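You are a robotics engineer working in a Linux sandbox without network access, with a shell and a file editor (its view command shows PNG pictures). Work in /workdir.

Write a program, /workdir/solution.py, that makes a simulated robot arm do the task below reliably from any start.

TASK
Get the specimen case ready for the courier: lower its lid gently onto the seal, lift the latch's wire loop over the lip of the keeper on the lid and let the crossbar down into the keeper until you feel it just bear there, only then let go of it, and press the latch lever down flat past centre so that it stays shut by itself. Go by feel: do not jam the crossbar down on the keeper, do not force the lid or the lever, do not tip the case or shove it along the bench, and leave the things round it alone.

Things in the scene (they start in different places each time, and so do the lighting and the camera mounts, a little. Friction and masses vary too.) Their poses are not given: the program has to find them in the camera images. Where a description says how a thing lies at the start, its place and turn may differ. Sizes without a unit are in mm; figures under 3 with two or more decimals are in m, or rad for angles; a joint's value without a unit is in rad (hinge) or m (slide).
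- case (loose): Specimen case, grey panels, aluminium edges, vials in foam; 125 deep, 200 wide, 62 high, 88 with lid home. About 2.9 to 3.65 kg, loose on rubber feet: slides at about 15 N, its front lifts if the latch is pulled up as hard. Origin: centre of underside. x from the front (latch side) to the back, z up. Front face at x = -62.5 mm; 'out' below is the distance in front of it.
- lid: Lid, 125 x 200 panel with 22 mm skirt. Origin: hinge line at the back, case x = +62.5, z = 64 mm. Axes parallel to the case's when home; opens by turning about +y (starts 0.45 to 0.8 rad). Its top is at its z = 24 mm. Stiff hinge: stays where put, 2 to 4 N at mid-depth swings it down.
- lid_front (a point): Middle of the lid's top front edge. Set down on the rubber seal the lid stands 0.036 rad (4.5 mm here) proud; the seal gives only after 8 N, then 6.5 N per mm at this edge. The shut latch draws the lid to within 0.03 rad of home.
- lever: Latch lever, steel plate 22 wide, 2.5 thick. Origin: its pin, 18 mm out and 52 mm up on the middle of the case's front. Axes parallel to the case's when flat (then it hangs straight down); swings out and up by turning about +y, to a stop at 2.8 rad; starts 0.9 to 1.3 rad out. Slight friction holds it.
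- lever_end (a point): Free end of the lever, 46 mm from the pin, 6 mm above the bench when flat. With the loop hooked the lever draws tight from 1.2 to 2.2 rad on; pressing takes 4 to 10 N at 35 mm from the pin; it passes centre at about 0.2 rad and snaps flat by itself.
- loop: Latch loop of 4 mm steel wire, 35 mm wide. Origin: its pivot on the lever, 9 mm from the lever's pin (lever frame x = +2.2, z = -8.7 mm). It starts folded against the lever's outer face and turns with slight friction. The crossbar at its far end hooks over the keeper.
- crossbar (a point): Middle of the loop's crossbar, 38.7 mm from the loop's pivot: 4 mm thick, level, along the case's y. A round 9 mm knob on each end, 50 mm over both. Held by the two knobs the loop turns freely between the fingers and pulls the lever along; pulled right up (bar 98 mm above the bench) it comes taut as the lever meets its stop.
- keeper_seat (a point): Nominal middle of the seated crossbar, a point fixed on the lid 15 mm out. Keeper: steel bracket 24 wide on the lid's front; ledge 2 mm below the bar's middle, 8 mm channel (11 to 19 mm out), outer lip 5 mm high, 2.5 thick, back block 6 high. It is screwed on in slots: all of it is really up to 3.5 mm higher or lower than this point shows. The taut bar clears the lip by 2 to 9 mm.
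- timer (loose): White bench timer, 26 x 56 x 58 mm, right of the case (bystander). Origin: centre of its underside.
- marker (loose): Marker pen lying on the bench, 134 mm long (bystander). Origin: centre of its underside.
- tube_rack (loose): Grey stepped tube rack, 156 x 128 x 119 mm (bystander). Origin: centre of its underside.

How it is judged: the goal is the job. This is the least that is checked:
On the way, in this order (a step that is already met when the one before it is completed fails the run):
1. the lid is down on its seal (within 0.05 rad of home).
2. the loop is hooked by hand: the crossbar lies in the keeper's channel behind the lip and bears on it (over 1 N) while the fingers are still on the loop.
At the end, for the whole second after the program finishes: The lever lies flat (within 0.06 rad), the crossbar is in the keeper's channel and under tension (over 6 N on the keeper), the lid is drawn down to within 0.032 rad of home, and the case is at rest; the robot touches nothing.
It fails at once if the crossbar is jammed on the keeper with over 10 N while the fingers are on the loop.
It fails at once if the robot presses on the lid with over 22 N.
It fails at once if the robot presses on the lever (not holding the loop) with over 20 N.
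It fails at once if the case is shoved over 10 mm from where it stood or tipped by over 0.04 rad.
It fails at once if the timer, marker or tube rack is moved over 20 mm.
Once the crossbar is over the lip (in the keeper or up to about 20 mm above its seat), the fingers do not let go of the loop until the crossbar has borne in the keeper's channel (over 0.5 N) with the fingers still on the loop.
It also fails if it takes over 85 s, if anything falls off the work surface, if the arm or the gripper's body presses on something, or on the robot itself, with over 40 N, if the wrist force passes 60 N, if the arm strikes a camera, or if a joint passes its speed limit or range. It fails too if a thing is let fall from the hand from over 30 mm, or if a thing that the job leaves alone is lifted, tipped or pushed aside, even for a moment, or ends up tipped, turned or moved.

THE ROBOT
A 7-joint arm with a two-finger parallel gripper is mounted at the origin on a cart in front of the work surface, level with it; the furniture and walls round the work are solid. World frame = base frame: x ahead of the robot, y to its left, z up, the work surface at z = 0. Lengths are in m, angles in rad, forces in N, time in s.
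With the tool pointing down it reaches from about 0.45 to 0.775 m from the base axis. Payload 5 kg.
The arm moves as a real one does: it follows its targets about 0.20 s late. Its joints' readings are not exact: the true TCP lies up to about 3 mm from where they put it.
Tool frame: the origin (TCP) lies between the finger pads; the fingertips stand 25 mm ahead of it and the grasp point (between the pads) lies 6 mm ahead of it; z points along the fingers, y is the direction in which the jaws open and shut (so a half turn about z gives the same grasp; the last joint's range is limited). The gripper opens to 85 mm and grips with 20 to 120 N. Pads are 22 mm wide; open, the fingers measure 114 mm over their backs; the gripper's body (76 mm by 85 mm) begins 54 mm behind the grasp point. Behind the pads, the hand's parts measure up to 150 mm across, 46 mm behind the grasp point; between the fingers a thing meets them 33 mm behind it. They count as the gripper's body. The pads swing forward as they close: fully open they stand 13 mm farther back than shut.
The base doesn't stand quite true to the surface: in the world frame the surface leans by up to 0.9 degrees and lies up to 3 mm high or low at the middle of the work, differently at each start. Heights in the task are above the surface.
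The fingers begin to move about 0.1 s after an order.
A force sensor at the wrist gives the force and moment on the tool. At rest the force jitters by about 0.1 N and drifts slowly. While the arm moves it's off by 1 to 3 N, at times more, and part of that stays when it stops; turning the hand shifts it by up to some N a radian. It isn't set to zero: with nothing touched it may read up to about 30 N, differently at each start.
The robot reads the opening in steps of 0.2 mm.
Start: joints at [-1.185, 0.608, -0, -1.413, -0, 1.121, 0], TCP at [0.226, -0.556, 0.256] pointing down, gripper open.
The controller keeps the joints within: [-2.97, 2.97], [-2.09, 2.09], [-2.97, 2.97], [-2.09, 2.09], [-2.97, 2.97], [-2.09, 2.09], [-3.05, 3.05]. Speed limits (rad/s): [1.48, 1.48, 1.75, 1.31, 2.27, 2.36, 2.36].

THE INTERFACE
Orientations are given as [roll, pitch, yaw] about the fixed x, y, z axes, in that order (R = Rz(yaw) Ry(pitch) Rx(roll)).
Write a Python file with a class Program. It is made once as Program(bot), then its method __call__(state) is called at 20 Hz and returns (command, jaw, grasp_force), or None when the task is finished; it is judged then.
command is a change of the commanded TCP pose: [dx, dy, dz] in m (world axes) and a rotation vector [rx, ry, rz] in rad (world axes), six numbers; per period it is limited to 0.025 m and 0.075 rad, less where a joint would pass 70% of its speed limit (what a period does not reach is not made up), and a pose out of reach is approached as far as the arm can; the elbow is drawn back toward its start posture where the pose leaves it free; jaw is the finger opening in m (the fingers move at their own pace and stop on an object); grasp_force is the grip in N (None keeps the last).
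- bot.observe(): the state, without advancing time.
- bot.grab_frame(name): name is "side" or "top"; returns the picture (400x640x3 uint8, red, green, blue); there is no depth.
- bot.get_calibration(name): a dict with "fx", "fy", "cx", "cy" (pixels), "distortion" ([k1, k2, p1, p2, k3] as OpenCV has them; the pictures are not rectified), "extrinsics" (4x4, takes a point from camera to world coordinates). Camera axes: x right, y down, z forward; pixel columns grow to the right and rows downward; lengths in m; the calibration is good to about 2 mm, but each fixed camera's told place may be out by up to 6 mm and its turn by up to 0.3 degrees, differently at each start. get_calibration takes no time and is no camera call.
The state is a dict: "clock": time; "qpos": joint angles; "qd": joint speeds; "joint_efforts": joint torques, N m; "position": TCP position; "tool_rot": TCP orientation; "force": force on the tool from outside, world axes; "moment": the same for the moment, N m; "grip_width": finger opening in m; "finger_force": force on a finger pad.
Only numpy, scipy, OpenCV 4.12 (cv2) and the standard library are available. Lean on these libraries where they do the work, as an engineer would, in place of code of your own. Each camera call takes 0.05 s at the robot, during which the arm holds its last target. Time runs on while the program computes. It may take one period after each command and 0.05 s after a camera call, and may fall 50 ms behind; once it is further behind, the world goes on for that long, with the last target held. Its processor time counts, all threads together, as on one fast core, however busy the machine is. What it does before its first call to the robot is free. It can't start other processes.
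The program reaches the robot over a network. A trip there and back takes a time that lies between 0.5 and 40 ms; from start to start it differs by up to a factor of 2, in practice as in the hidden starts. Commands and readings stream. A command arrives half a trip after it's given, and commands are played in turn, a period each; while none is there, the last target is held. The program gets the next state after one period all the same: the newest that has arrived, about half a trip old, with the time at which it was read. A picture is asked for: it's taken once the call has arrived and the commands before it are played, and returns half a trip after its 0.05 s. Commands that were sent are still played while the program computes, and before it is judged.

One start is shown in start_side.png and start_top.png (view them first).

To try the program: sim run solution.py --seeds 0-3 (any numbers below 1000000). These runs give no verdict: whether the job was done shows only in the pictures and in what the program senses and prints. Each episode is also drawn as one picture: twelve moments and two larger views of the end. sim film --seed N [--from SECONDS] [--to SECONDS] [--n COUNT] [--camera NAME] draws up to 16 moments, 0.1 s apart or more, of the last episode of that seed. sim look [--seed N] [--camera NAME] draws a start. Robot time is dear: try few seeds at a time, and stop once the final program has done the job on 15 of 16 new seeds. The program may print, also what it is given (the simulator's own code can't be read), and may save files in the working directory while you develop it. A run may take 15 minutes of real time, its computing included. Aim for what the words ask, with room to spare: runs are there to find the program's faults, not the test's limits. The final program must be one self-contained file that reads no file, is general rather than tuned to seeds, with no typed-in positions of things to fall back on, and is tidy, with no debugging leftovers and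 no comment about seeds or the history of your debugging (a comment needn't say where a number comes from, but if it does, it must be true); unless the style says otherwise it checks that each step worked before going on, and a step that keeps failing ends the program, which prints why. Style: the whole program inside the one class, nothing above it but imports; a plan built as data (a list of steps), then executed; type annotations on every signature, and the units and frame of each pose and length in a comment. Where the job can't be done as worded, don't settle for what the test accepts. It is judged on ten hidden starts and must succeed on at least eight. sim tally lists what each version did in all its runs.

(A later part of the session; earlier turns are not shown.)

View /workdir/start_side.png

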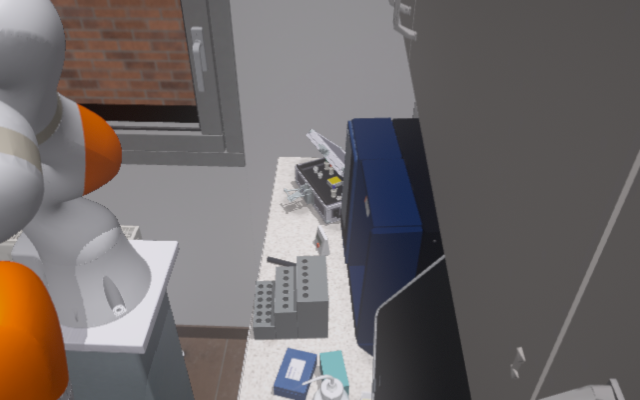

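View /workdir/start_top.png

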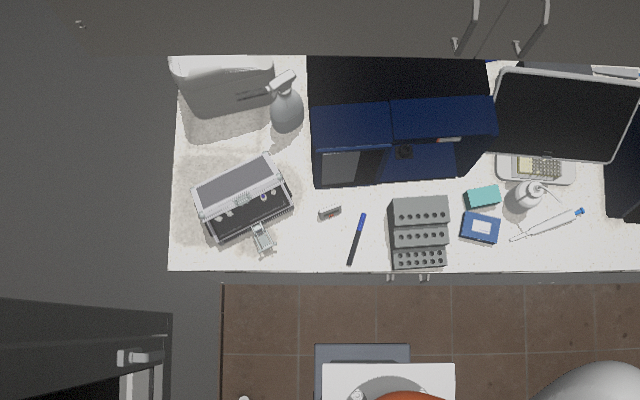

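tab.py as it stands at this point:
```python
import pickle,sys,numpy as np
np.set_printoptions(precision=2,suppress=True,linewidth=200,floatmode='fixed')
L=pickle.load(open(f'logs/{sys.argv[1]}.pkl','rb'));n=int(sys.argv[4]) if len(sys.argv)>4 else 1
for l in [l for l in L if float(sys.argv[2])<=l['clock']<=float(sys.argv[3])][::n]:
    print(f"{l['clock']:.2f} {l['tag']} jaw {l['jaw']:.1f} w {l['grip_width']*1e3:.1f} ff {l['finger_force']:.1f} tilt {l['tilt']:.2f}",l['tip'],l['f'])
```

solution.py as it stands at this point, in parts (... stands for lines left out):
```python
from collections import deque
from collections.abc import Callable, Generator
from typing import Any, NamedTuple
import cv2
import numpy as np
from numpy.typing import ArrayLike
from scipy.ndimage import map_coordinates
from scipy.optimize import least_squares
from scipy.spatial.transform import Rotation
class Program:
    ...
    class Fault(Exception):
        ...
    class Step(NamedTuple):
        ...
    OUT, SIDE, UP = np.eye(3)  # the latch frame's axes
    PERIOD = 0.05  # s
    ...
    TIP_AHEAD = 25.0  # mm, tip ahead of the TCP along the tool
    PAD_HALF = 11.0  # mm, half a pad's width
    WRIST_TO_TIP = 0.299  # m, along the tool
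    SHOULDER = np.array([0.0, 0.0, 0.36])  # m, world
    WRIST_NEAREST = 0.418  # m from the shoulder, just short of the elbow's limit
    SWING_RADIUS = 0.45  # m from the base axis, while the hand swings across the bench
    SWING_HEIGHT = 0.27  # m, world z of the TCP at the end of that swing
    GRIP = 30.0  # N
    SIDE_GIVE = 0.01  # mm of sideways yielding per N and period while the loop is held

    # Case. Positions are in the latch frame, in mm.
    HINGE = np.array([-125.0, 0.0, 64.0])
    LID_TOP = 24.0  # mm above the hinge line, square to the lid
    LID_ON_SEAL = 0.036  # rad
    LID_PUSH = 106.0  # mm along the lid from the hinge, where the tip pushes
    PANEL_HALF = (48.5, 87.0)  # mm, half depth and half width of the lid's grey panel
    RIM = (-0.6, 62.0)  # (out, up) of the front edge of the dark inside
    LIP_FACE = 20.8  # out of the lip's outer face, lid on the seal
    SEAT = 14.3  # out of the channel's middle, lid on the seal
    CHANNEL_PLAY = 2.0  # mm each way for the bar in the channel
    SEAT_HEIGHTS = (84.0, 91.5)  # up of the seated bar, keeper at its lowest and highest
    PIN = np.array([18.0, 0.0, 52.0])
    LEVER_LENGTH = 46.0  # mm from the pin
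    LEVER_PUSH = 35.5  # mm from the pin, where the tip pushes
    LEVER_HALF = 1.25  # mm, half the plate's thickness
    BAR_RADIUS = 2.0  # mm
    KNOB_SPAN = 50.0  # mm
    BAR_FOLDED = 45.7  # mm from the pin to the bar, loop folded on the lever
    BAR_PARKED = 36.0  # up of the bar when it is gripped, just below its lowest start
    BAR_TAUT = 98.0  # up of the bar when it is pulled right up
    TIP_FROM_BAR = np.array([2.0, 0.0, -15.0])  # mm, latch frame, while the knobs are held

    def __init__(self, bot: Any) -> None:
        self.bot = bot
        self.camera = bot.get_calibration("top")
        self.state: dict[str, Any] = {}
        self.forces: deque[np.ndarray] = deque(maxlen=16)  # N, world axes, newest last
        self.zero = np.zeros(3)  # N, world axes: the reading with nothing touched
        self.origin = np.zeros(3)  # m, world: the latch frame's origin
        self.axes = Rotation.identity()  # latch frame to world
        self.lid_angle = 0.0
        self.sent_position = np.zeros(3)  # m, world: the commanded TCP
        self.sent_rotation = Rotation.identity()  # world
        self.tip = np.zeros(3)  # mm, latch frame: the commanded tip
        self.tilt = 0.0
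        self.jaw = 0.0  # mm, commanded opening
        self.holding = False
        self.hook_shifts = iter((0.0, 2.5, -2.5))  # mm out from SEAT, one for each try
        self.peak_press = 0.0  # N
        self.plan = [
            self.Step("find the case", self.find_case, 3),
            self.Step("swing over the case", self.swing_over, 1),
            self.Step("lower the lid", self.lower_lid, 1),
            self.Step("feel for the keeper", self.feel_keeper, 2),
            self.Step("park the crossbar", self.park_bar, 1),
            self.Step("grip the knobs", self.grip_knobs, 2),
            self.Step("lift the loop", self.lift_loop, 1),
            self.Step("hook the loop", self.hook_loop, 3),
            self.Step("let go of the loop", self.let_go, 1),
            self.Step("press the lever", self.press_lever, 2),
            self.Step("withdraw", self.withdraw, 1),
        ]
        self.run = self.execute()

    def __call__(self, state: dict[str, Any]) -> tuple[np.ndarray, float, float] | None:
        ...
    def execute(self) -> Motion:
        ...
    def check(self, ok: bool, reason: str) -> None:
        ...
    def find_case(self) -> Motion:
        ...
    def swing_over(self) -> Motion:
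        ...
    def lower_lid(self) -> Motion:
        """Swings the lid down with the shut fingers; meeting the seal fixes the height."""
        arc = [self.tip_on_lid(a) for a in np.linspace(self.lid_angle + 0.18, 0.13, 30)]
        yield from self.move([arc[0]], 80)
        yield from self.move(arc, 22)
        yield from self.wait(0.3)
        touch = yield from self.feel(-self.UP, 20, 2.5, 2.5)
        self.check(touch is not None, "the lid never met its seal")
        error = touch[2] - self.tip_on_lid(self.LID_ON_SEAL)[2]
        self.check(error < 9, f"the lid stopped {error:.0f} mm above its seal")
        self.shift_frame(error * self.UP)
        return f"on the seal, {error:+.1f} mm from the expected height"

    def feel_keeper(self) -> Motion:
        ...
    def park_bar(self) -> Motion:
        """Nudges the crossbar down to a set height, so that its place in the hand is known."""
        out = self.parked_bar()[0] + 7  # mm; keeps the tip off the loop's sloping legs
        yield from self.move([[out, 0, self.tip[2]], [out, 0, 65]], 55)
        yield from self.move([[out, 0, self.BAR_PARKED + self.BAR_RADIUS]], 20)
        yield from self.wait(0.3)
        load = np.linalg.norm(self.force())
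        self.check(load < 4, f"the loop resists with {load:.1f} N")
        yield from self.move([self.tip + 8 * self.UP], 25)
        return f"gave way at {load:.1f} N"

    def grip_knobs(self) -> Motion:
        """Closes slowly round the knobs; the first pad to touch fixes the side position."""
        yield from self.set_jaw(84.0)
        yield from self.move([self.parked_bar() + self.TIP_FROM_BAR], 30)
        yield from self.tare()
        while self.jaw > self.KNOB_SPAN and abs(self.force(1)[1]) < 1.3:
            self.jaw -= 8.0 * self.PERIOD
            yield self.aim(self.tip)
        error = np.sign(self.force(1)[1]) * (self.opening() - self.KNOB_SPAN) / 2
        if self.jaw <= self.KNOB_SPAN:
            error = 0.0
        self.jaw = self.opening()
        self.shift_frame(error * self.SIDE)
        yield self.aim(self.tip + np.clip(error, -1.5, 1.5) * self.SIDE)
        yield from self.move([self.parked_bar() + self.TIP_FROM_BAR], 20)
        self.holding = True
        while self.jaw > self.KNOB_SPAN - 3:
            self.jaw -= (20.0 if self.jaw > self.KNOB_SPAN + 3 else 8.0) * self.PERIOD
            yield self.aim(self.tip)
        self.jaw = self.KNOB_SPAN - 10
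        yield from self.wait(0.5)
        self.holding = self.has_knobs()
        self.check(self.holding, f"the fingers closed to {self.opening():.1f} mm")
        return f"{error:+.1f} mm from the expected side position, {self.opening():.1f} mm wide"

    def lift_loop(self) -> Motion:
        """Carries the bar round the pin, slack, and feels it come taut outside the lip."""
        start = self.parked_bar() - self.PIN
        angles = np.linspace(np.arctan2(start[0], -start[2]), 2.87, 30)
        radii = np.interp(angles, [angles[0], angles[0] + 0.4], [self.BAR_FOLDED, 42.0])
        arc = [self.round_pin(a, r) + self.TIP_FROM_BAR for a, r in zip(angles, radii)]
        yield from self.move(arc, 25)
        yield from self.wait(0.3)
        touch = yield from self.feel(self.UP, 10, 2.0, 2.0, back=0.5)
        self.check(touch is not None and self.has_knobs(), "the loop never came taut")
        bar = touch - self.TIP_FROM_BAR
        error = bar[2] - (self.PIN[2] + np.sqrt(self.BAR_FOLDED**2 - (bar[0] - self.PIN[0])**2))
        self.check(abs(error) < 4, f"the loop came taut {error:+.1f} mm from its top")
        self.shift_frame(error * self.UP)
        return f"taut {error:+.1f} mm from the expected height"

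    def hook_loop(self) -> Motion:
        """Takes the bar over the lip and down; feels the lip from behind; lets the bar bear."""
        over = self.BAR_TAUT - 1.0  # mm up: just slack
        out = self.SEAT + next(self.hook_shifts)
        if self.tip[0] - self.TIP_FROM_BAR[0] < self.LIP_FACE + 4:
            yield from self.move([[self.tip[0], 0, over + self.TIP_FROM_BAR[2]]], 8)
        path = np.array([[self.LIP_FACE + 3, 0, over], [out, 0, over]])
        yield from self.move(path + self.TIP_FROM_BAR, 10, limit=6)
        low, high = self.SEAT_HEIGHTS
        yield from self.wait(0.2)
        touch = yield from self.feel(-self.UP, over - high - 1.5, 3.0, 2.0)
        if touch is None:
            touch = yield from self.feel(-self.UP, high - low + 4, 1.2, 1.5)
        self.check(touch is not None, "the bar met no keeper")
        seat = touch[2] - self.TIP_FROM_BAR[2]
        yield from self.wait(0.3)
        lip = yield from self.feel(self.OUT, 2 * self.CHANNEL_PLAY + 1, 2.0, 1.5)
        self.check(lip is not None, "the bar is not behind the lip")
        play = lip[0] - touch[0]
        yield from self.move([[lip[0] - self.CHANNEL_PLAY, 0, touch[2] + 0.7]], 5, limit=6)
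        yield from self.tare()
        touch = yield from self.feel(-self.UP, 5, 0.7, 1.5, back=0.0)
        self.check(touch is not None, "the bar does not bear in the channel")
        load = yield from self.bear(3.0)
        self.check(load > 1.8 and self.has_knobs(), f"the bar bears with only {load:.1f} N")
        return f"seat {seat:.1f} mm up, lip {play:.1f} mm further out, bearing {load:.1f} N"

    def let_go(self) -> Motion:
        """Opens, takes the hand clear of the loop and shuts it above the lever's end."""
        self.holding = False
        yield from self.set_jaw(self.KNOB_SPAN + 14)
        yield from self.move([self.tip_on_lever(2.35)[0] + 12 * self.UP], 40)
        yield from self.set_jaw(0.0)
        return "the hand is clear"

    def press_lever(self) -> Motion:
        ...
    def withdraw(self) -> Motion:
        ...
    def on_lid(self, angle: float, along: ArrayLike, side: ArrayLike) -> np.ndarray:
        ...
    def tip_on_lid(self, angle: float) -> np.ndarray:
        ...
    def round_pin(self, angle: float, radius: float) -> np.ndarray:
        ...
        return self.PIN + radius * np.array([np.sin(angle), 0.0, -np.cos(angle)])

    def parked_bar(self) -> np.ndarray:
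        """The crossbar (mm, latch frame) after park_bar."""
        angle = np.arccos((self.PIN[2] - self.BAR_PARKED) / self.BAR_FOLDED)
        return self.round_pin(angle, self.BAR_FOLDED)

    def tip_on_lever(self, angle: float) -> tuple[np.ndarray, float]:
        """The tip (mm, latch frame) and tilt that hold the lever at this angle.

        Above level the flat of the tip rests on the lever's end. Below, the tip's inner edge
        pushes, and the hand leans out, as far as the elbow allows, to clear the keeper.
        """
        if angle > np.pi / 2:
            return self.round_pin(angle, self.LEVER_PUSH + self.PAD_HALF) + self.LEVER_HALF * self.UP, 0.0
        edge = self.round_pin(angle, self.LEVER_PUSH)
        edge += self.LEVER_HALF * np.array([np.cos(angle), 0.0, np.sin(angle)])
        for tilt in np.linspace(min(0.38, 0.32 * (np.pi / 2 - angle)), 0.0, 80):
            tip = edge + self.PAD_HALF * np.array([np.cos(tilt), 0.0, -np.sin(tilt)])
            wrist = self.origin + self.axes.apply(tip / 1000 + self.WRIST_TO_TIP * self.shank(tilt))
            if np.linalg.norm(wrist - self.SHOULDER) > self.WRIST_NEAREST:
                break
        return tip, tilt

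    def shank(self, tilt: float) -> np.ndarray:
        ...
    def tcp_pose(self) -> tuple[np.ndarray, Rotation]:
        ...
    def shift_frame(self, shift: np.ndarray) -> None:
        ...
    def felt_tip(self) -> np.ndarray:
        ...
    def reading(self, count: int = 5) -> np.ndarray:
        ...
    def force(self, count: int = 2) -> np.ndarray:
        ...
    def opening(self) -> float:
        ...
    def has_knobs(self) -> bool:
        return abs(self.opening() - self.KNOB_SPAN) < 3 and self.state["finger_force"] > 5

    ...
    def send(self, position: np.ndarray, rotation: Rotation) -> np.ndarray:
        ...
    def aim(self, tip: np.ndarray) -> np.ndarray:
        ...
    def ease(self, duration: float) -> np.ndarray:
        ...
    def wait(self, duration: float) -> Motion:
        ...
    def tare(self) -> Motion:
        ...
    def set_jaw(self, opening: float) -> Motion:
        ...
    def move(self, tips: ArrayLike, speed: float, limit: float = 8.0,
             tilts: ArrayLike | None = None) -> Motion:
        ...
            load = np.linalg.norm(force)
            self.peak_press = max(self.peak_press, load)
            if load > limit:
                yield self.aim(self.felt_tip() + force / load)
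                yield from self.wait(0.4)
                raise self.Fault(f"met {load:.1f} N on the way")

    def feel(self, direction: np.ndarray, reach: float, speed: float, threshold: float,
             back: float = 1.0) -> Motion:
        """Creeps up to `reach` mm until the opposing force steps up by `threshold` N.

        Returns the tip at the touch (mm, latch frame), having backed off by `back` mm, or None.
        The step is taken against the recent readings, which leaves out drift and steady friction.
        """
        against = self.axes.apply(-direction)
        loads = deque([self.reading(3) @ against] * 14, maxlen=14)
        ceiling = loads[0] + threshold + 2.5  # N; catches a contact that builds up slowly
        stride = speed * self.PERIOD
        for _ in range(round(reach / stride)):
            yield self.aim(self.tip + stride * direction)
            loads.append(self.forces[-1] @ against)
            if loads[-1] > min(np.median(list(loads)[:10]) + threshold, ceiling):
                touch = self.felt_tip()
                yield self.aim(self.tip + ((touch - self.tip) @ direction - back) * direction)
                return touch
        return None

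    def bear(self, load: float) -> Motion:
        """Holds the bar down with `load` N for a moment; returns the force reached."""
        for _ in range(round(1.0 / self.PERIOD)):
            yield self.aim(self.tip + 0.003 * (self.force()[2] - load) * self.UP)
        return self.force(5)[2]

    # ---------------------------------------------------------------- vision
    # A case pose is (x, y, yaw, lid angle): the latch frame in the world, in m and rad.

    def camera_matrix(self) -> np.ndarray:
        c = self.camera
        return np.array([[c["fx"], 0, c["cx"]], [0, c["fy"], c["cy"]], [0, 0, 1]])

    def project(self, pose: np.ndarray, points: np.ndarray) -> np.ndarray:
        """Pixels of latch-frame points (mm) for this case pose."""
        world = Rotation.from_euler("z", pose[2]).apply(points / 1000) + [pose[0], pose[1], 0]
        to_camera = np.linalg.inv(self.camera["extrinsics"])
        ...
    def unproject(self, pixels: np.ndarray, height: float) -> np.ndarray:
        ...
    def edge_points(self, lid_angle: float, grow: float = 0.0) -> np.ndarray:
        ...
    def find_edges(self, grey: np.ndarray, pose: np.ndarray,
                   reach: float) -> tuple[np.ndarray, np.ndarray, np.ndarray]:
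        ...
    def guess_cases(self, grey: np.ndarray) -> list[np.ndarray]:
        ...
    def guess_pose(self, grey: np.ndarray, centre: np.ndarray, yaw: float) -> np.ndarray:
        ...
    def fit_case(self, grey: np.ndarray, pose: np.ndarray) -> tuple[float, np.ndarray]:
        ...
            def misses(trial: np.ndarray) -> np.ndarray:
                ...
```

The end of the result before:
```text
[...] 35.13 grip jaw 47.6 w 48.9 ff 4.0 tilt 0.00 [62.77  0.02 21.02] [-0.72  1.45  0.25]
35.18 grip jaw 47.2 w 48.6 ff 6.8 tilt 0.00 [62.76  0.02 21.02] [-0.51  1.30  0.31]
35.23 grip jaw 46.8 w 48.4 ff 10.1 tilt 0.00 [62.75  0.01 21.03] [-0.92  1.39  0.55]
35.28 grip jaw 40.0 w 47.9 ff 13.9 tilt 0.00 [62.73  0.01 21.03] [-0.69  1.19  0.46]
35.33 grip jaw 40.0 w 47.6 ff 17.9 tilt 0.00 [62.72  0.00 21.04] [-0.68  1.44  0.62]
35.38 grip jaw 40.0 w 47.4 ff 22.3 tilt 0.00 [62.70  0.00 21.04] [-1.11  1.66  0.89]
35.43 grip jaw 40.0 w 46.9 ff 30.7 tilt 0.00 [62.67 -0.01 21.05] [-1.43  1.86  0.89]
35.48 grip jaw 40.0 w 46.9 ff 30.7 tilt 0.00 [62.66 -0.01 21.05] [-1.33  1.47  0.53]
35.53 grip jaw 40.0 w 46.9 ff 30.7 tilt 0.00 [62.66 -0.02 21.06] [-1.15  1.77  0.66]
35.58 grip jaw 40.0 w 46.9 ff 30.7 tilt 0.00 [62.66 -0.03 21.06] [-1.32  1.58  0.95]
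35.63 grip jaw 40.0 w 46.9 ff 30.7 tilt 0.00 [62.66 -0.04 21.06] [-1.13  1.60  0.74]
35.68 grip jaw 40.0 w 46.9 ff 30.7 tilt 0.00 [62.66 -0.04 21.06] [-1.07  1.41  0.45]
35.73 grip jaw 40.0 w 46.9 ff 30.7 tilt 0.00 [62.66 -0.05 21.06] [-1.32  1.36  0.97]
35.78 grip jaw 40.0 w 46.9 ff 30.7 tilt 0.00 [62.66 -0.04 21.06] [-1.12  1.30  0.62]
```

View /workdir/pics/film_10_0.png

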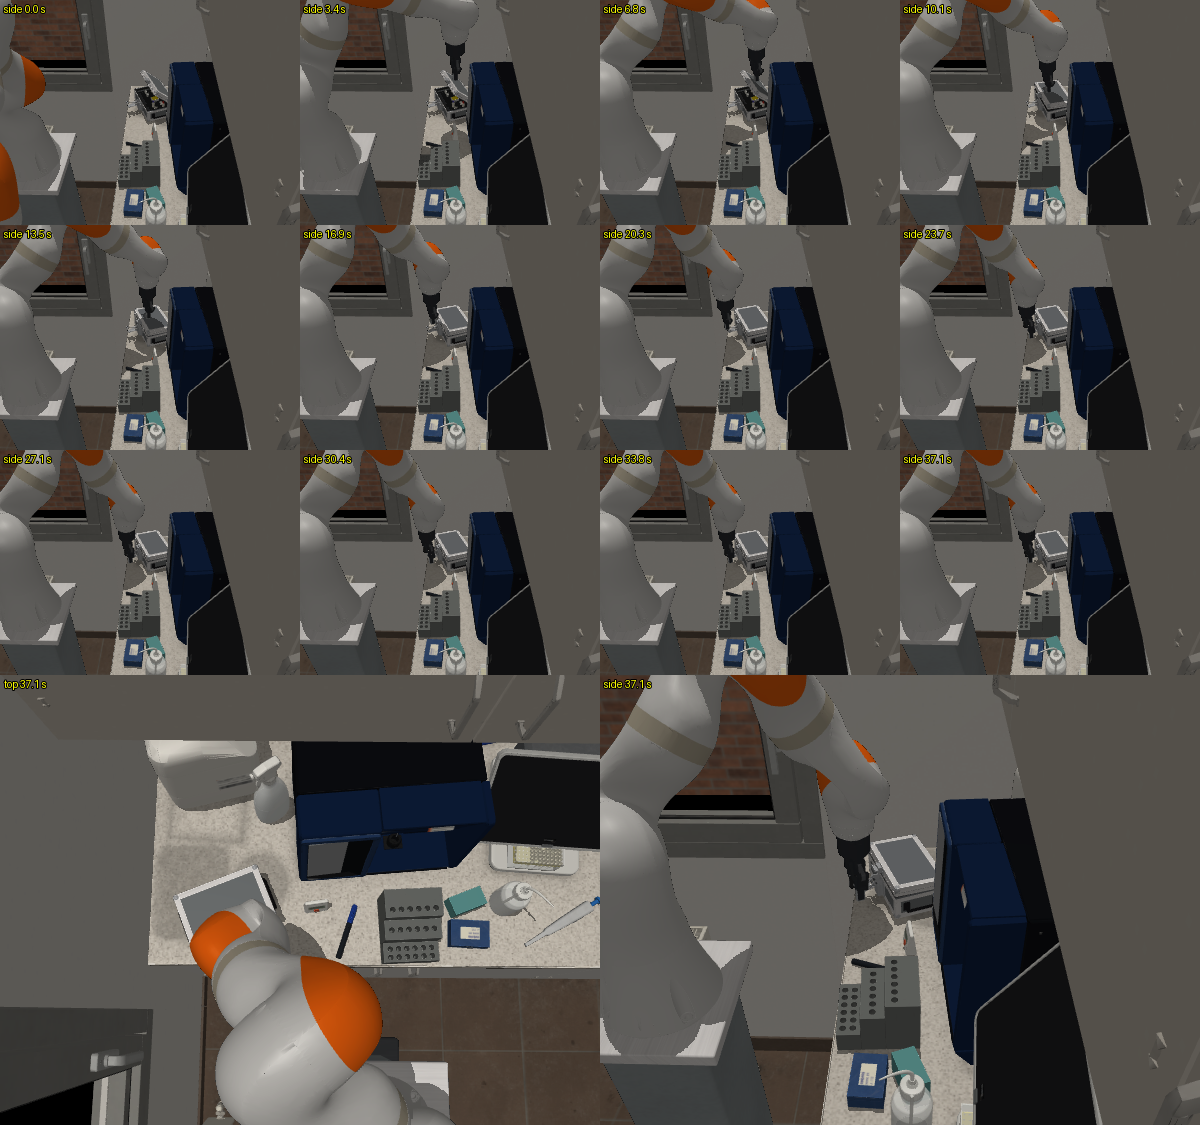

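```bash
cd /workdir; python3 - <<'E'
s=open('solution.py').read()
def rep(a,b):
    global s
    assert s.count(a)==1,a
    s=s.replace(a,b)
rep("SIDE_GIVE = 0.01 ","SIDE_GIVE = 0.02 ")
rep("    KNOB_SPAN = 50.0  # mm\n","    KNOB_SPAN = 49.0  # mm, the opening read with both pads lightly on the knobs\n")
rep("""        while self.jaw > self.KNOB_SPAN and abs(self.force(1)[1]) < 1.3:
            self.jaw -= 8.0 * self.PERIOD
            yield self.aim(self.tip)
        error = np.sign(self.force(1)[1]) * (self.opening() - self.KNOB_SPAN) / 2
        if self.jaw <= self.KNOB_SPAN:
            error = 0.0
        self.jaw = self.opening()
""","""        error = 0.0
        while self.jaw > self.KNOB_SPAN - 1:
            self.jaw -= 12.0 * self.PERIOD
            yield self.aim(self.tip)
            push = self.force(1)[1]
            if abs(push) > 1.3:
                error = np.sign(push) * (self.opening() - self.KNOB_SPAN) / 2
                self.jaw = self.opening()
                break
""")
rep("abs(self.opening() - self.KNOB_SPAN) < 3 and","abs(self.opening() - self.KNOB_SPAN) < 4 and")
rep("""- back) * direction)
                return touch""","""- back) * direction)
                yield from self.wait(0.2)
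                return touch""")
rep("""        yield from self.wait(0.3)
        lip = ""","""        yield from self.wait(0.1)
        lip = """)
open('solution.py','w').write(s)
E
cat solution.py tail.py > dev.py; sim run dev.py --seeds 0; python3 pl.py logs/1.pkl 22 99 pics/p1.png
```

View /workdir/pics/p1.png

```text
seed 0: ran (45.76 s, 0.05 s of it while the program computed)
  peaks (forces smoothed over 0.04 s; joint_speed as a share of its limit): {'wrist_N': 12.02, 'joint_speed': 0.56}
  printed:
      0.2 s  find the case: front at (0.442, 0.328) m, facing 3.52 rad, lid at 0.73 rad, 100% of edges match
      4.5 s  swing over the case: 0.0 mm off
     13.0 s  lower the lid: on the seal, +2.9 mm from the expected height
     18.6 s  feel for the keeper: +5.8 mm from the expected depth
     21.4 s  park the crossbar: gave way at 0.3 N
     27.8 s  grip the knobs: +1.0 mm from the expected side position, 46.9 mm wide
     34.5 s  lift the loop: taut +2.3 mm from the expected height
     39.3 s  hook the loop FAILED: the bar is not behind the lip
     43.9 s  hook the loop FAILED: the bar is not behind the lip
     44.4 s  hook the loop FAILED: met 9.0 N on the way
    Stopped: could not hook the loop in 3 tries.
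    log 1
seed 0 drawn, picture: /workdir/pics/film_11_0.png
1 run
```

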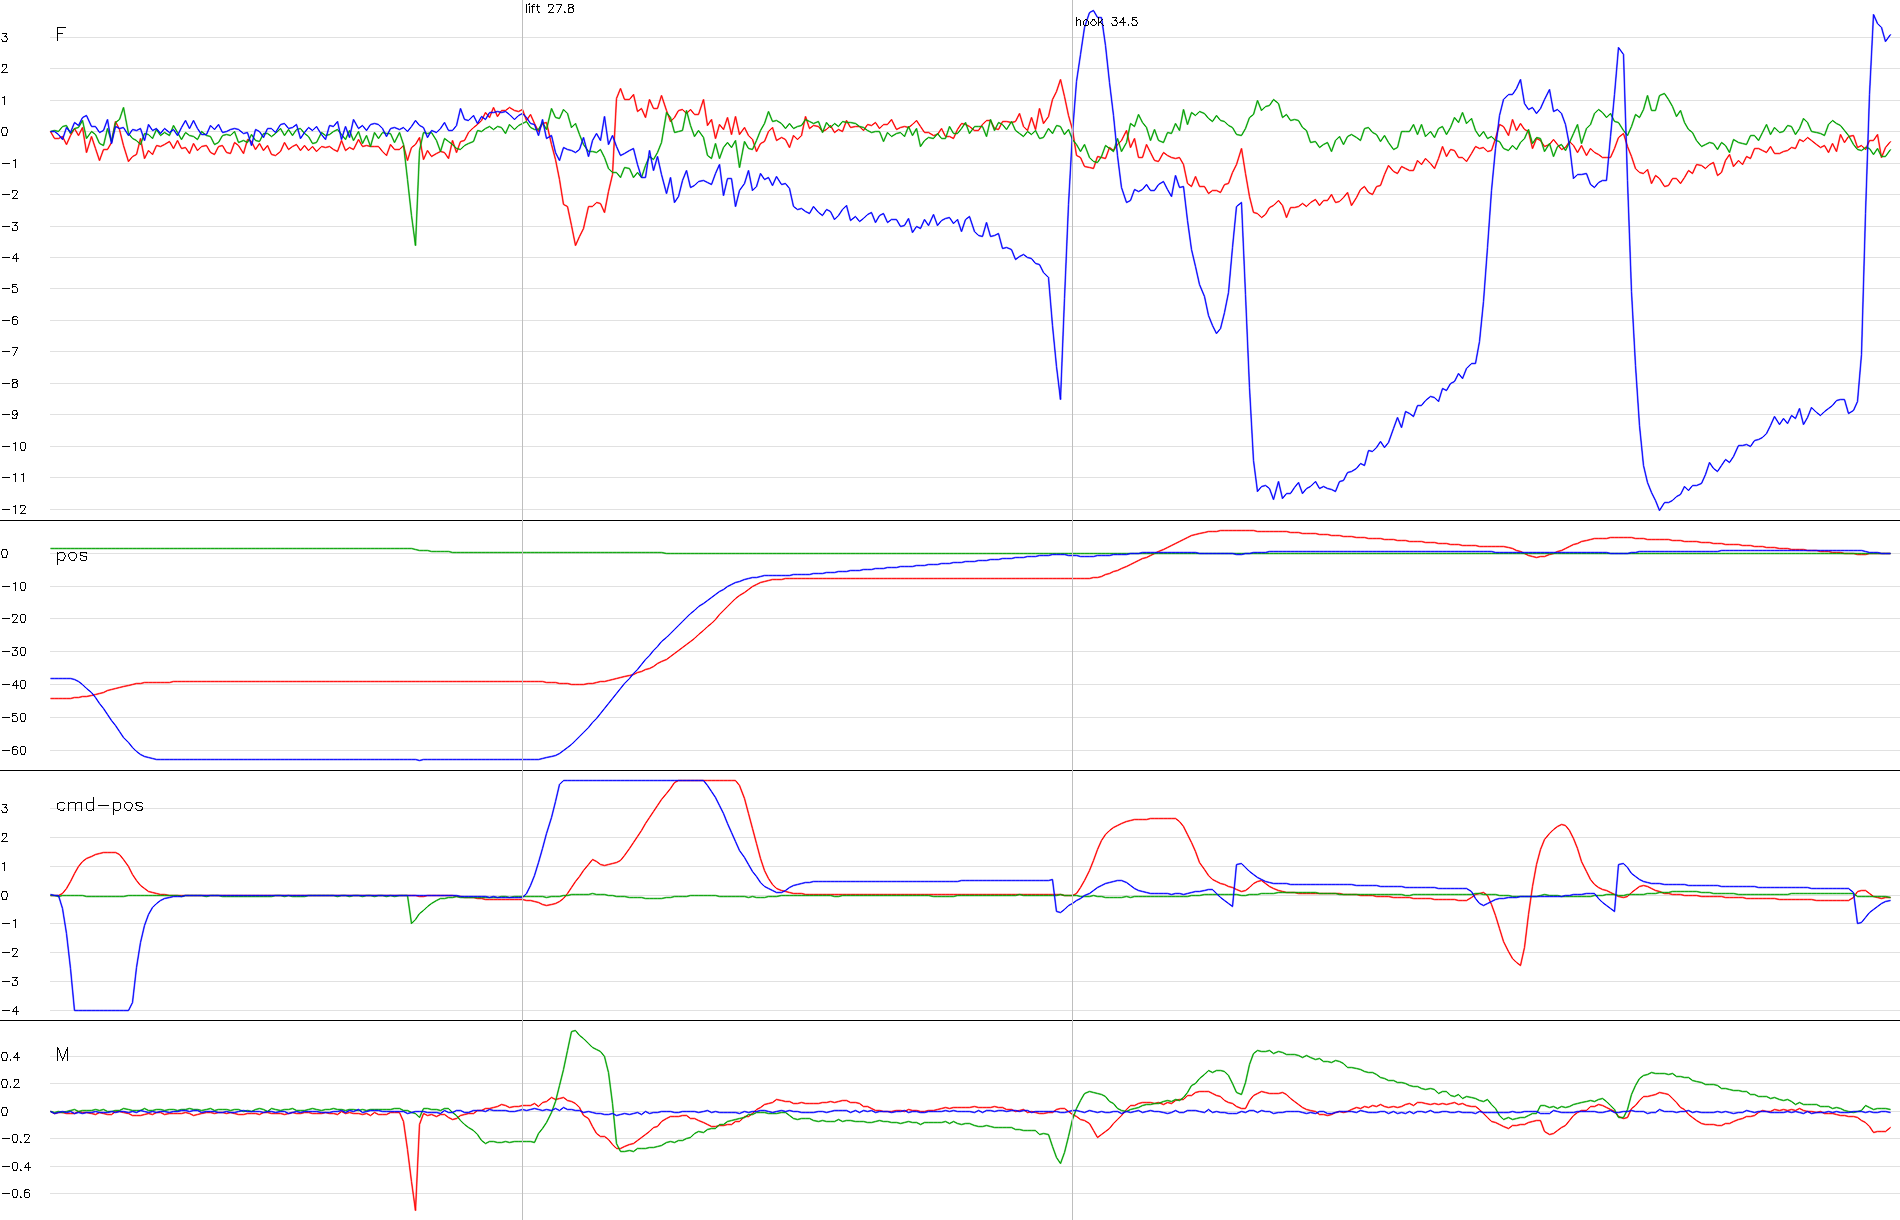

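```bash
cd /workdir; python3 - <<'E'
s=open('solution.py').read()
def rep(a,b):
    global s
    assert s.count(a)==1,a
    s=s.replace(a,b)
def between(a,b,new):
    global s
    i=s.index(a);j=s.index(b,i);s=s[:i]+new+s[j:]
rep("    BAR_TAUT = 98.0  # up of the bar when it is pulled right up\n","    PIVOT_AT_STOP = np.array([23.0, 0.0, 59.5])  # the loop's pivot, lever at its stop\n    LOOP_LENGTH = 38.7  # mm\n")
rep("    SEAT_HEIGHTS = (84.0, 91.5)  # up of the seated bar, keeper at its lowest and highest\n","    LOWEST_SEAT = 84.0  # up of the seated bar, keeper at the bottom of its slots\n")
rep("        self.peak_press = 0.0  # N\n","        self.drag = 0.0  # N, the steady force against the hand just before the last touch\n        self.peak_press = 0.0  # N\n")
between("    def lift_loop","    def let_go",'''    def lift_loop(self) -> Motion:
        """Carries the bar round the pin, slack, and feels it come taut outside the lip."""
        start = self.parked_bar() - self.PIN
        angles = np.linspace(np.arctan2(start[0], -start[2]), 2.89, 40)
        radii = np.interp(angles - angles[0], [0, 0.2, 0.9], [self.BAR_FOLDED, self.BAR_FOLDED, 43.0])
        arc = [self.round_pin(a, r) + self.TIP_FROM_BAR for a, r in zip(angles, radii)]
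        yield from self.move(arc, 22, limit=10)
        yield from self.wait(0.2)
        touch = yield from self.feel(self.UP, 9, 1.5, 2.0, back=0.6, run_up=0.8, ceiling=10)
        self.check(touch is not None and self.has_knobs(), "the loop never came taut")
        error = touch[2] - self.tip_at_top(touch[0] - self.TIP_FROM_BAR[0], 0.0)[2]
        self.check(abs(error) < 4, f"the loop came taut {error:+.1f} mm from its top")
        self.shift_frame(error * self.UP)
        return f"taut {error:+.1f} mm from the expected height, friction {self.drag:.1f} N"

    def hook_loop(self) -> Motion:
        """Takes the bar over the lip and down; feels the lip from behind; lets the bar bear."""
        outs = np.linspace(self.tip[0] - self.TIP_FROM_BAR[0], self.SEAT + next(self.hook_shifts), 10)
        yield from self.move([self.tip_at_top(out, 0.8) for out in outs], 10, limit=9)
        yield from self.wait(0.3)
        depth = self.tip[2] - self.TIP_FROM_BAR[2] - self.LOWEST_SEAT + 3
        seat = yield from self.feel(-self.UP, depth, 1.2, 1.5, back=0.4, run_up=0.8, ceiling=8)
        self.check(seat is not None, "the bar met no keeper")
        friction = self.drag
        lip = yield from self.feel(self.OUT, 2 * self.CHANNEL_PLAY + 1.5, 2.0, 1.5)
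        self.check(lip is not None, "the bar is not behind the lip")
        yield from self.move([[lip[0] - self.CHANNEL_PLAY, 0, seat[2] + 0.2]], 4)
        load = (yield from self.bear(friction + 3.0)) - friction
        self.check(load > 2 and self.has_knobs(), f"the bar bears with only {load:.1f} N")
        return (f"seat {seat[2] - self.TIP_FROM_BAR[2]:.1f} mm up, lip {lip[0] - seat[0]:.1f} mm "
                f"further out, bearing {load:.1f} N over {friction:.1f} N of friction")

''')
rep('''    def tip_on_lever(''','''    def tip_at_top(self, out: float, slack: float) -> np.ndarray:
        """The tip (mm, latch frame) that holds the bar `out` mm out, `slack` mm below taut."""
        rise = np.sqrt(self.LOOP_LENGTH**2 - (out - self.PIVOT_AT_STOP[0])**2)
        return np.array([out, 0.0, self.PIVOT_AT_STOP[2] + rise - slack]) + self.TIP_FROM_BAR

    def tip_on_lever(''')
between("    def feel(self","    # ---------------------------------------------------------------- vision",'''    def feel(self, direction: np.ndarray, reach: float, speed: float, threshold: float,
             back: float = 1.0, run_up: float = 0.0, ceiling: float = 7.0) -> Motion:
        """Creeps up to `reach` mm until the opposing force steps up by `threshold` N.

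        Returns the tip at the touch (mm, latch frame), having backed off by `back` mm, or None.
        The step is taken against recent readings, which leaves out drift and steady friction.
        In the first `run_up` mm, while friction builds up, only `ceiling` N counts as a touch.
        """
        loads = deque([-self.force(3) @ direction] * 14, maxlen=14)
        stride = speed * self.PERIOD
        for travelled in np.arange(0.0, reach, stride):
            yield self.aim(self.tip + stride * direction)
            if travelled < run_up:
                loads.extend([-self.force() @ direction] * 14)
            loads.append(-self.force(1) @ direction)
            self.drag = float(np.median(list(loads)[:10]))
            if loads[-1] > min(self.drag + threshold, ceiling):
                touch = self.felt_tip()
                yield self.aim(self.tip + ((touch - self.tip) @ direction - back) * direction)
                yield from self.wait(0.25)
                return touch
        return None

    def bear(self, load: float) -> Motion:
        """Eases the hand down until it has carried `load` N for a moment; returns the force."""
        for _ in range(round(4.0 / self.PERIOD)):
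            yield self.aim(self.tip + 0.004 * (self.force()[2] - load) * self.UP)
            if self.force(8)[2] > load - 0.6:
                break
        return self.force(5)[2]

''')
open('solution.py','w').write(s)
E
cat solution.py tail.py > dev.py; sim run dev.py --seeds 0; python3 pl.py logs/2.pkl 26 99 pics/p1.png
```

View /workdir/pics/p1.png

```text
seed 0: ran (62.81 s)
  peaks (forces smoothed over 0.04 s; joint_speed as a share of its limit): {'wrist_N': 8.28, 'joint_speed': 0.56}
  printed:
      0.2 s  find the case: front at (0.442, 0.328) m, facing 3.52 rad, lid at 0.73 rad, 100% of edges match
      4.5 s  swing over the case: 0.1 mm off
     12.9 s  lower the lid: on the seal, +2.9 mm from the expected height
     18.6 s  feel for the keeper: +5.8 mm from the expected depth
     21.4 s  park the crossbar: gave way at 0.3 N
     27.8 s  grip the knobs: +1.0 mm from the expected side position, 46.9 mm wide
     35.2 s  lift the loop: taut +0.8 mm from the expected height, friction 4.0 N
     47.5 s  hook the loop: seat 88.8 mm up, lip 1.4 mm further out, bearing 2.5 N over 1.7 N of friction
     49.4 s  let go of the loop: the hand is clear
     59.4 s  press the lever: took 4.7 N, lies at -0.02 rad
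     61.5 s  withdraw: the hand is clear
    The case is latched.
    log 2
seed 0 drawn, picture: /workdir/pics/film_12_0.png
1 run
```

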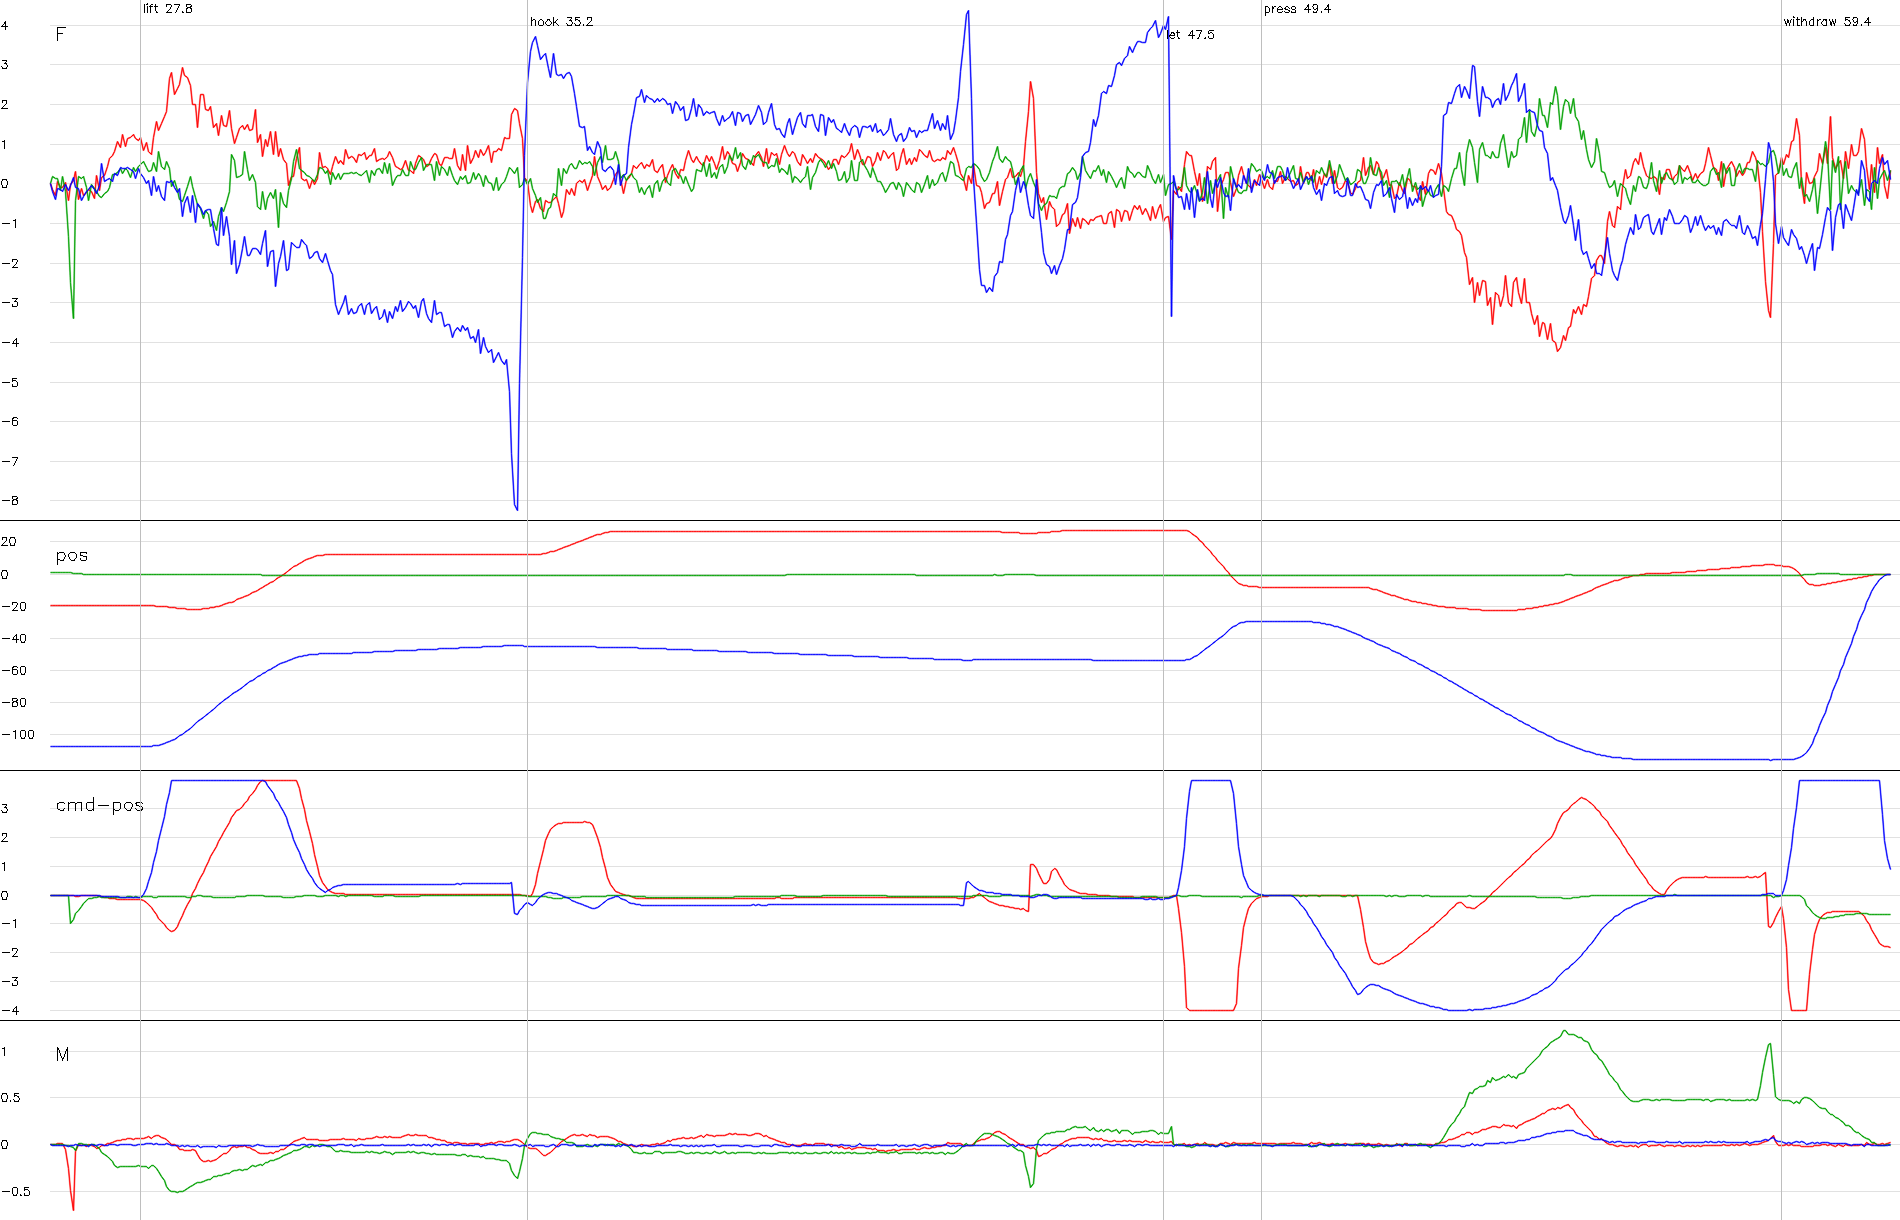

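```bash
cd /workdir; python3 tab.py 2 52 61 4; python3 -c "
import pickle,numpy as np
L=pickle.load(open('logs/2.pkl','rb'));q=np.array([l['qpos'] for l in L]);print(q.min(0),q.max(0))
print([(round(l['clock'],1),round(l['qpos'][3],3)) for l in L[-240::10]])"; sim film --seed 0 --from 47 --to 62 --n 6 --camera side
```

View /workdir/pics/film_12_0.png

```text
52.03 press jaw 0.0 w 0.0 ff 0.0 tilt 0.00 [57.52 -0.04 77.61] [ 0.11  0.31 -0.59]
52.23 press jaw 0.0 w 0.0 ff 0.0 tilt 0.00 [59.34 -0.03 74.39] [ 0.04 -0.14 -0.54]
52.43 press jaw 0.0 w 0.0 ff 0.0 tilt 0.00 [60.88 -0.03 71.03] [ 0.57  0.32 -0.24]
52.63 press jaw 0.0 w 0.0 ff 0.1 tilt 0.00 [62.16 -0.04 67.55] [-0.22  0.55 -0.23]
52.83 press jaw 0.0 w 0.0 ff 0.4 tilt 0.00 [63.17 -0.04 64.00] [-0.11  0.57  0.25]
53.03 press jaw 0.0 w 0.0 ff 1.0 tilt 0.00 [63.91 -0.05 60.38] [0.92 0.13 1.84]
53.23 press jaw 0.0 w -0.0 ff 1.1 tilt 0.01 [64.39 -0.05 56.69] [ 1.44 -0.10  1.97]
53.43 press jaw 0.0 w -0.0 ff 1.2 tilt 0.04 [64.60 -0.04 52.95] [ 2.50 -0.67  2.80]
53.63 press jaw 0.0 w -0.0 ff 1.3 tilt 0.07 [64.53 -0.04 49.21] [ 2.57 -0.78  2.26]
53.83 press jaw 0.0 w -0.0 ff 1.3 tilt 0.10 [64.15 -0.05 45.51] [ 3.69 -0.57  1.73]
54.03 press jaw 0.0 w -0.0 ff 1.3 tilt 0.13 [63.42 -0.05 41.87] [ 2.95 -0.99  2.33]
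54.23 press jaw 0.0 w -0.0 ff 1.5 tilt 0.16 [62.36 -0.04 38.32] [ 2.64 -0.42  2.38]
54.43 press jaw 0.0 w -0.0 ff 2.0 tilt 0.20 [61.00 -0.05 34.87] [ 2.53 -1.41  2.34]
54.63 press jaw 0.0 w -0.0 ff 1.9 tilt 0.23 [59.39 -0.06 31.54] [ 3.69 -0.95  1.60]
54.83 press jaw 0.0 w -0.0 ff 1.9 tilt 0.26 [57.48 -0.08 28.37] [ 3.66 -1.47  0.71]
55.03 press jaw 0.0 w -0.0 ff 1.7 tilt 0.28 [55.30 -0.09 25.39] [ 4.14 -2.20 -0.24]
55.23 press jaw 0.0 w -0.0 ff 1.6 tilt 0.29 [52.82 -0.12 22.70] [ 4.09 -1.88 -1.19]
55.43 press jaw 0.0 w -0.0 ff 1.4 tilt 0.30 [50.04 -0.09 20.30] [ 3.42 -1.43 -1.64]
55.63 press jaw 0.0 w -0.0 ff 1.2 tilt 0.31 [46.99 -0.05 18.19] [ 3.23 -0.61 -1.91]
55.83 press jaw 0.0 w -0.0 ff 0.8 tilt 0.32 [43.88 -0.01 16.48] [ 2.08 -0.90 -2.47]
56.03 press jaw 0.0 w 0.0 ff 0.6 tilt 0.33 [41.04 -0.01 15.24] [ 1.08  0.22 -1.55]
56.23 press jaw 0.0 w 0.0 ff 0.3 tilt 0.34 [38.60 -0.01 14.39] [ 0.71  0.56 -2.63]
56.43 press jaw 0.0 w 0.0 ff 0.1 tilt 0.34 [36.62 -0.02 13.84] [ 0.00  0.57 -1.54]
56.63 press jaw 0.0 w 0.0 ff 0.0 tilt 0.35 [35.18 -0.03 13.50] [-0.35  0.08 -1.35]
56.83 press jaw 0.0 w 0.0 ff 0.0 tilt 0.35 [34.29 -0.03 13.30] [-0.01  0.23 -0.98]
57.03 press jaw 0.0 w 0.0 ff 0.0 tilt 0.35 [33.91 -0.03 13.22] [ 0.41 -0.07 -1.08]
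57.23 press jaw 0.0 w 0.0 ff 0.0 tilt 0.35 [33.82 -0.03 13.20] [-0.23  0.12 -0.85]
57.43 press jaw 0.0 w 0.0 ff 0.0 tilt 0.35 [33.51 -0.03 13.20] [-0.32 -0.21 -1.21]
57.63 press jaw 0.0 w 0.0 ff 0.0 tilt 0.35 [32.95 -0.03 13.20] [-0.13  0.07 -1.41]
57.83 press jaw 0.0 w 0.0 ff 0.0 tilt 0.35 [32.36 -0.03 13.20] [-0.12  0.24 -0.99]
58.03 press jaw 0.0 w 0.0 ff 0.0 tilt 0.35 [31.76 -0.03 13.20] [-0.57 -0.06 -1.33]
58.23 press jaw 0.0 w 0.0 ff 0.0 tilt 0.35 [31.16 -0.03 13.20] [-0.43  0.34 -1.50]
58.43 press jaw 0.0 w 0.0 ff 0.0 tilt 0.35 [30.56 -0.03 13.20] [-0.41  0.29 -1.25]
58.63 press jaw 0.0 w 0.0 ff 0.0 tilt 0.35 [29.96 -0.03 13.20] [-0.07 -0.01 -1.42]
58.83 press jaw 0.0 w 0.0 ff 0.0 tilt 0.35 [29.36 -0.03 13.20] [-0.67 -0.11 -1.57]
59.03 press jaw 0.0 w 0.0 ff 0.9 tilt 0.35 [28.85 -0.02 13.16] [ 1.34 -0.26 -0.94]
59.23 press jaw 0.0 w -0.0 ff 0.9 tilt 0.35 [28.81 -0.07 13.13] [ 1.65 -0.60 -0.15]
59.43 withdraw jaw 0.0 w 0.0 ff 0.0 tilt 0.35 [29.51 -0.03 13.20] [-0.36  0.05 -1.55]
59.63 withdraw jaw 0.0 w 0.0 ff 0.0 tilt 0.35 [31.04 -0.01 13.62] [-0.95 -0.10 -1.49]
59.83 withdraw jaw 0.0 w 0.0 ff 0.0 tilt 0.30 [38.07 -0.15 16.26] [ 0.64  0.57 -2.02]
60.03 withdraw jaw 0.0 w 0.0 ff 0.0 tilt 0.25 [42.19 -0.68 26.68] [-0.05  0.12 -2.39]
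60.23 withdraw jaw 0.0 w 0.0 ff 0.0 tilt 0.20 [42.77 -0.79 42.30] [-0.77 -0.82 -1.04]
60.43 withdraw jaw 0.0 w 0.0 ff 0.0 tilt 0.14 [42.81 -0.73 59.00] [-0.26 -0.03 -1.04]
60.63 withdraw jaw 0.0 w 0.0 ff 0.0 tilt 0.09 [42.79 -0.67 75.91] [-0.67 -0.31 -0.71]
60.83 withdraw jaw 0.0 w 0.0 ff 0.0 tilt 0.04 [42.78 -0.63 92.84] [-0.58  0.47 -0.35]
[-1.18500220e+00  2.97444399e-01 -1.90825028e-01 -2.08331463e+00
 -2.46152582e-01  2.31209288e-02 -3.32452342e-06] [ 0.88715035  0.77001045  0.40281243 -1.25756714  0.01370303  1.21965462
  0.42017424]
[(49.5, np.float64(-1.842)), (50.0, np.float64(-1.842)), (50.5, np.float64(-1.842)), (51.0, np.float64(-1.843)), (51.5, np.float64(-1.848)), (52.0, np.float64(-1.864)), (52.5, np.float64(-1.877)), (53.0, np.float64(-1.884)), (53.5, np.float64(-1.903)), (54.0, np.float64(-1.961)), (54.5, np.float64(-2.013)), (55.0, np.float64(-2.057)), (55.5, np.float64(-2.072)), (56.0, np.float64(-2.071)), (56.5, np.float64(-2.07)), (57.0, np.float64(-2.07)), (57.5, np.float64(-2.068)), (58.0, np.float64(-2.065)), (58.5, np.float64(-2.061)), (59.0, np.float64(-2.057)), (59.5, np.float64(-2.059)), (60.0, np.float64(-2.074)), (60.5, np.float64(-1.982)), (61.0, np.float64(-1.862))]
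picture: /workdir/pics/part_0_0.png
```

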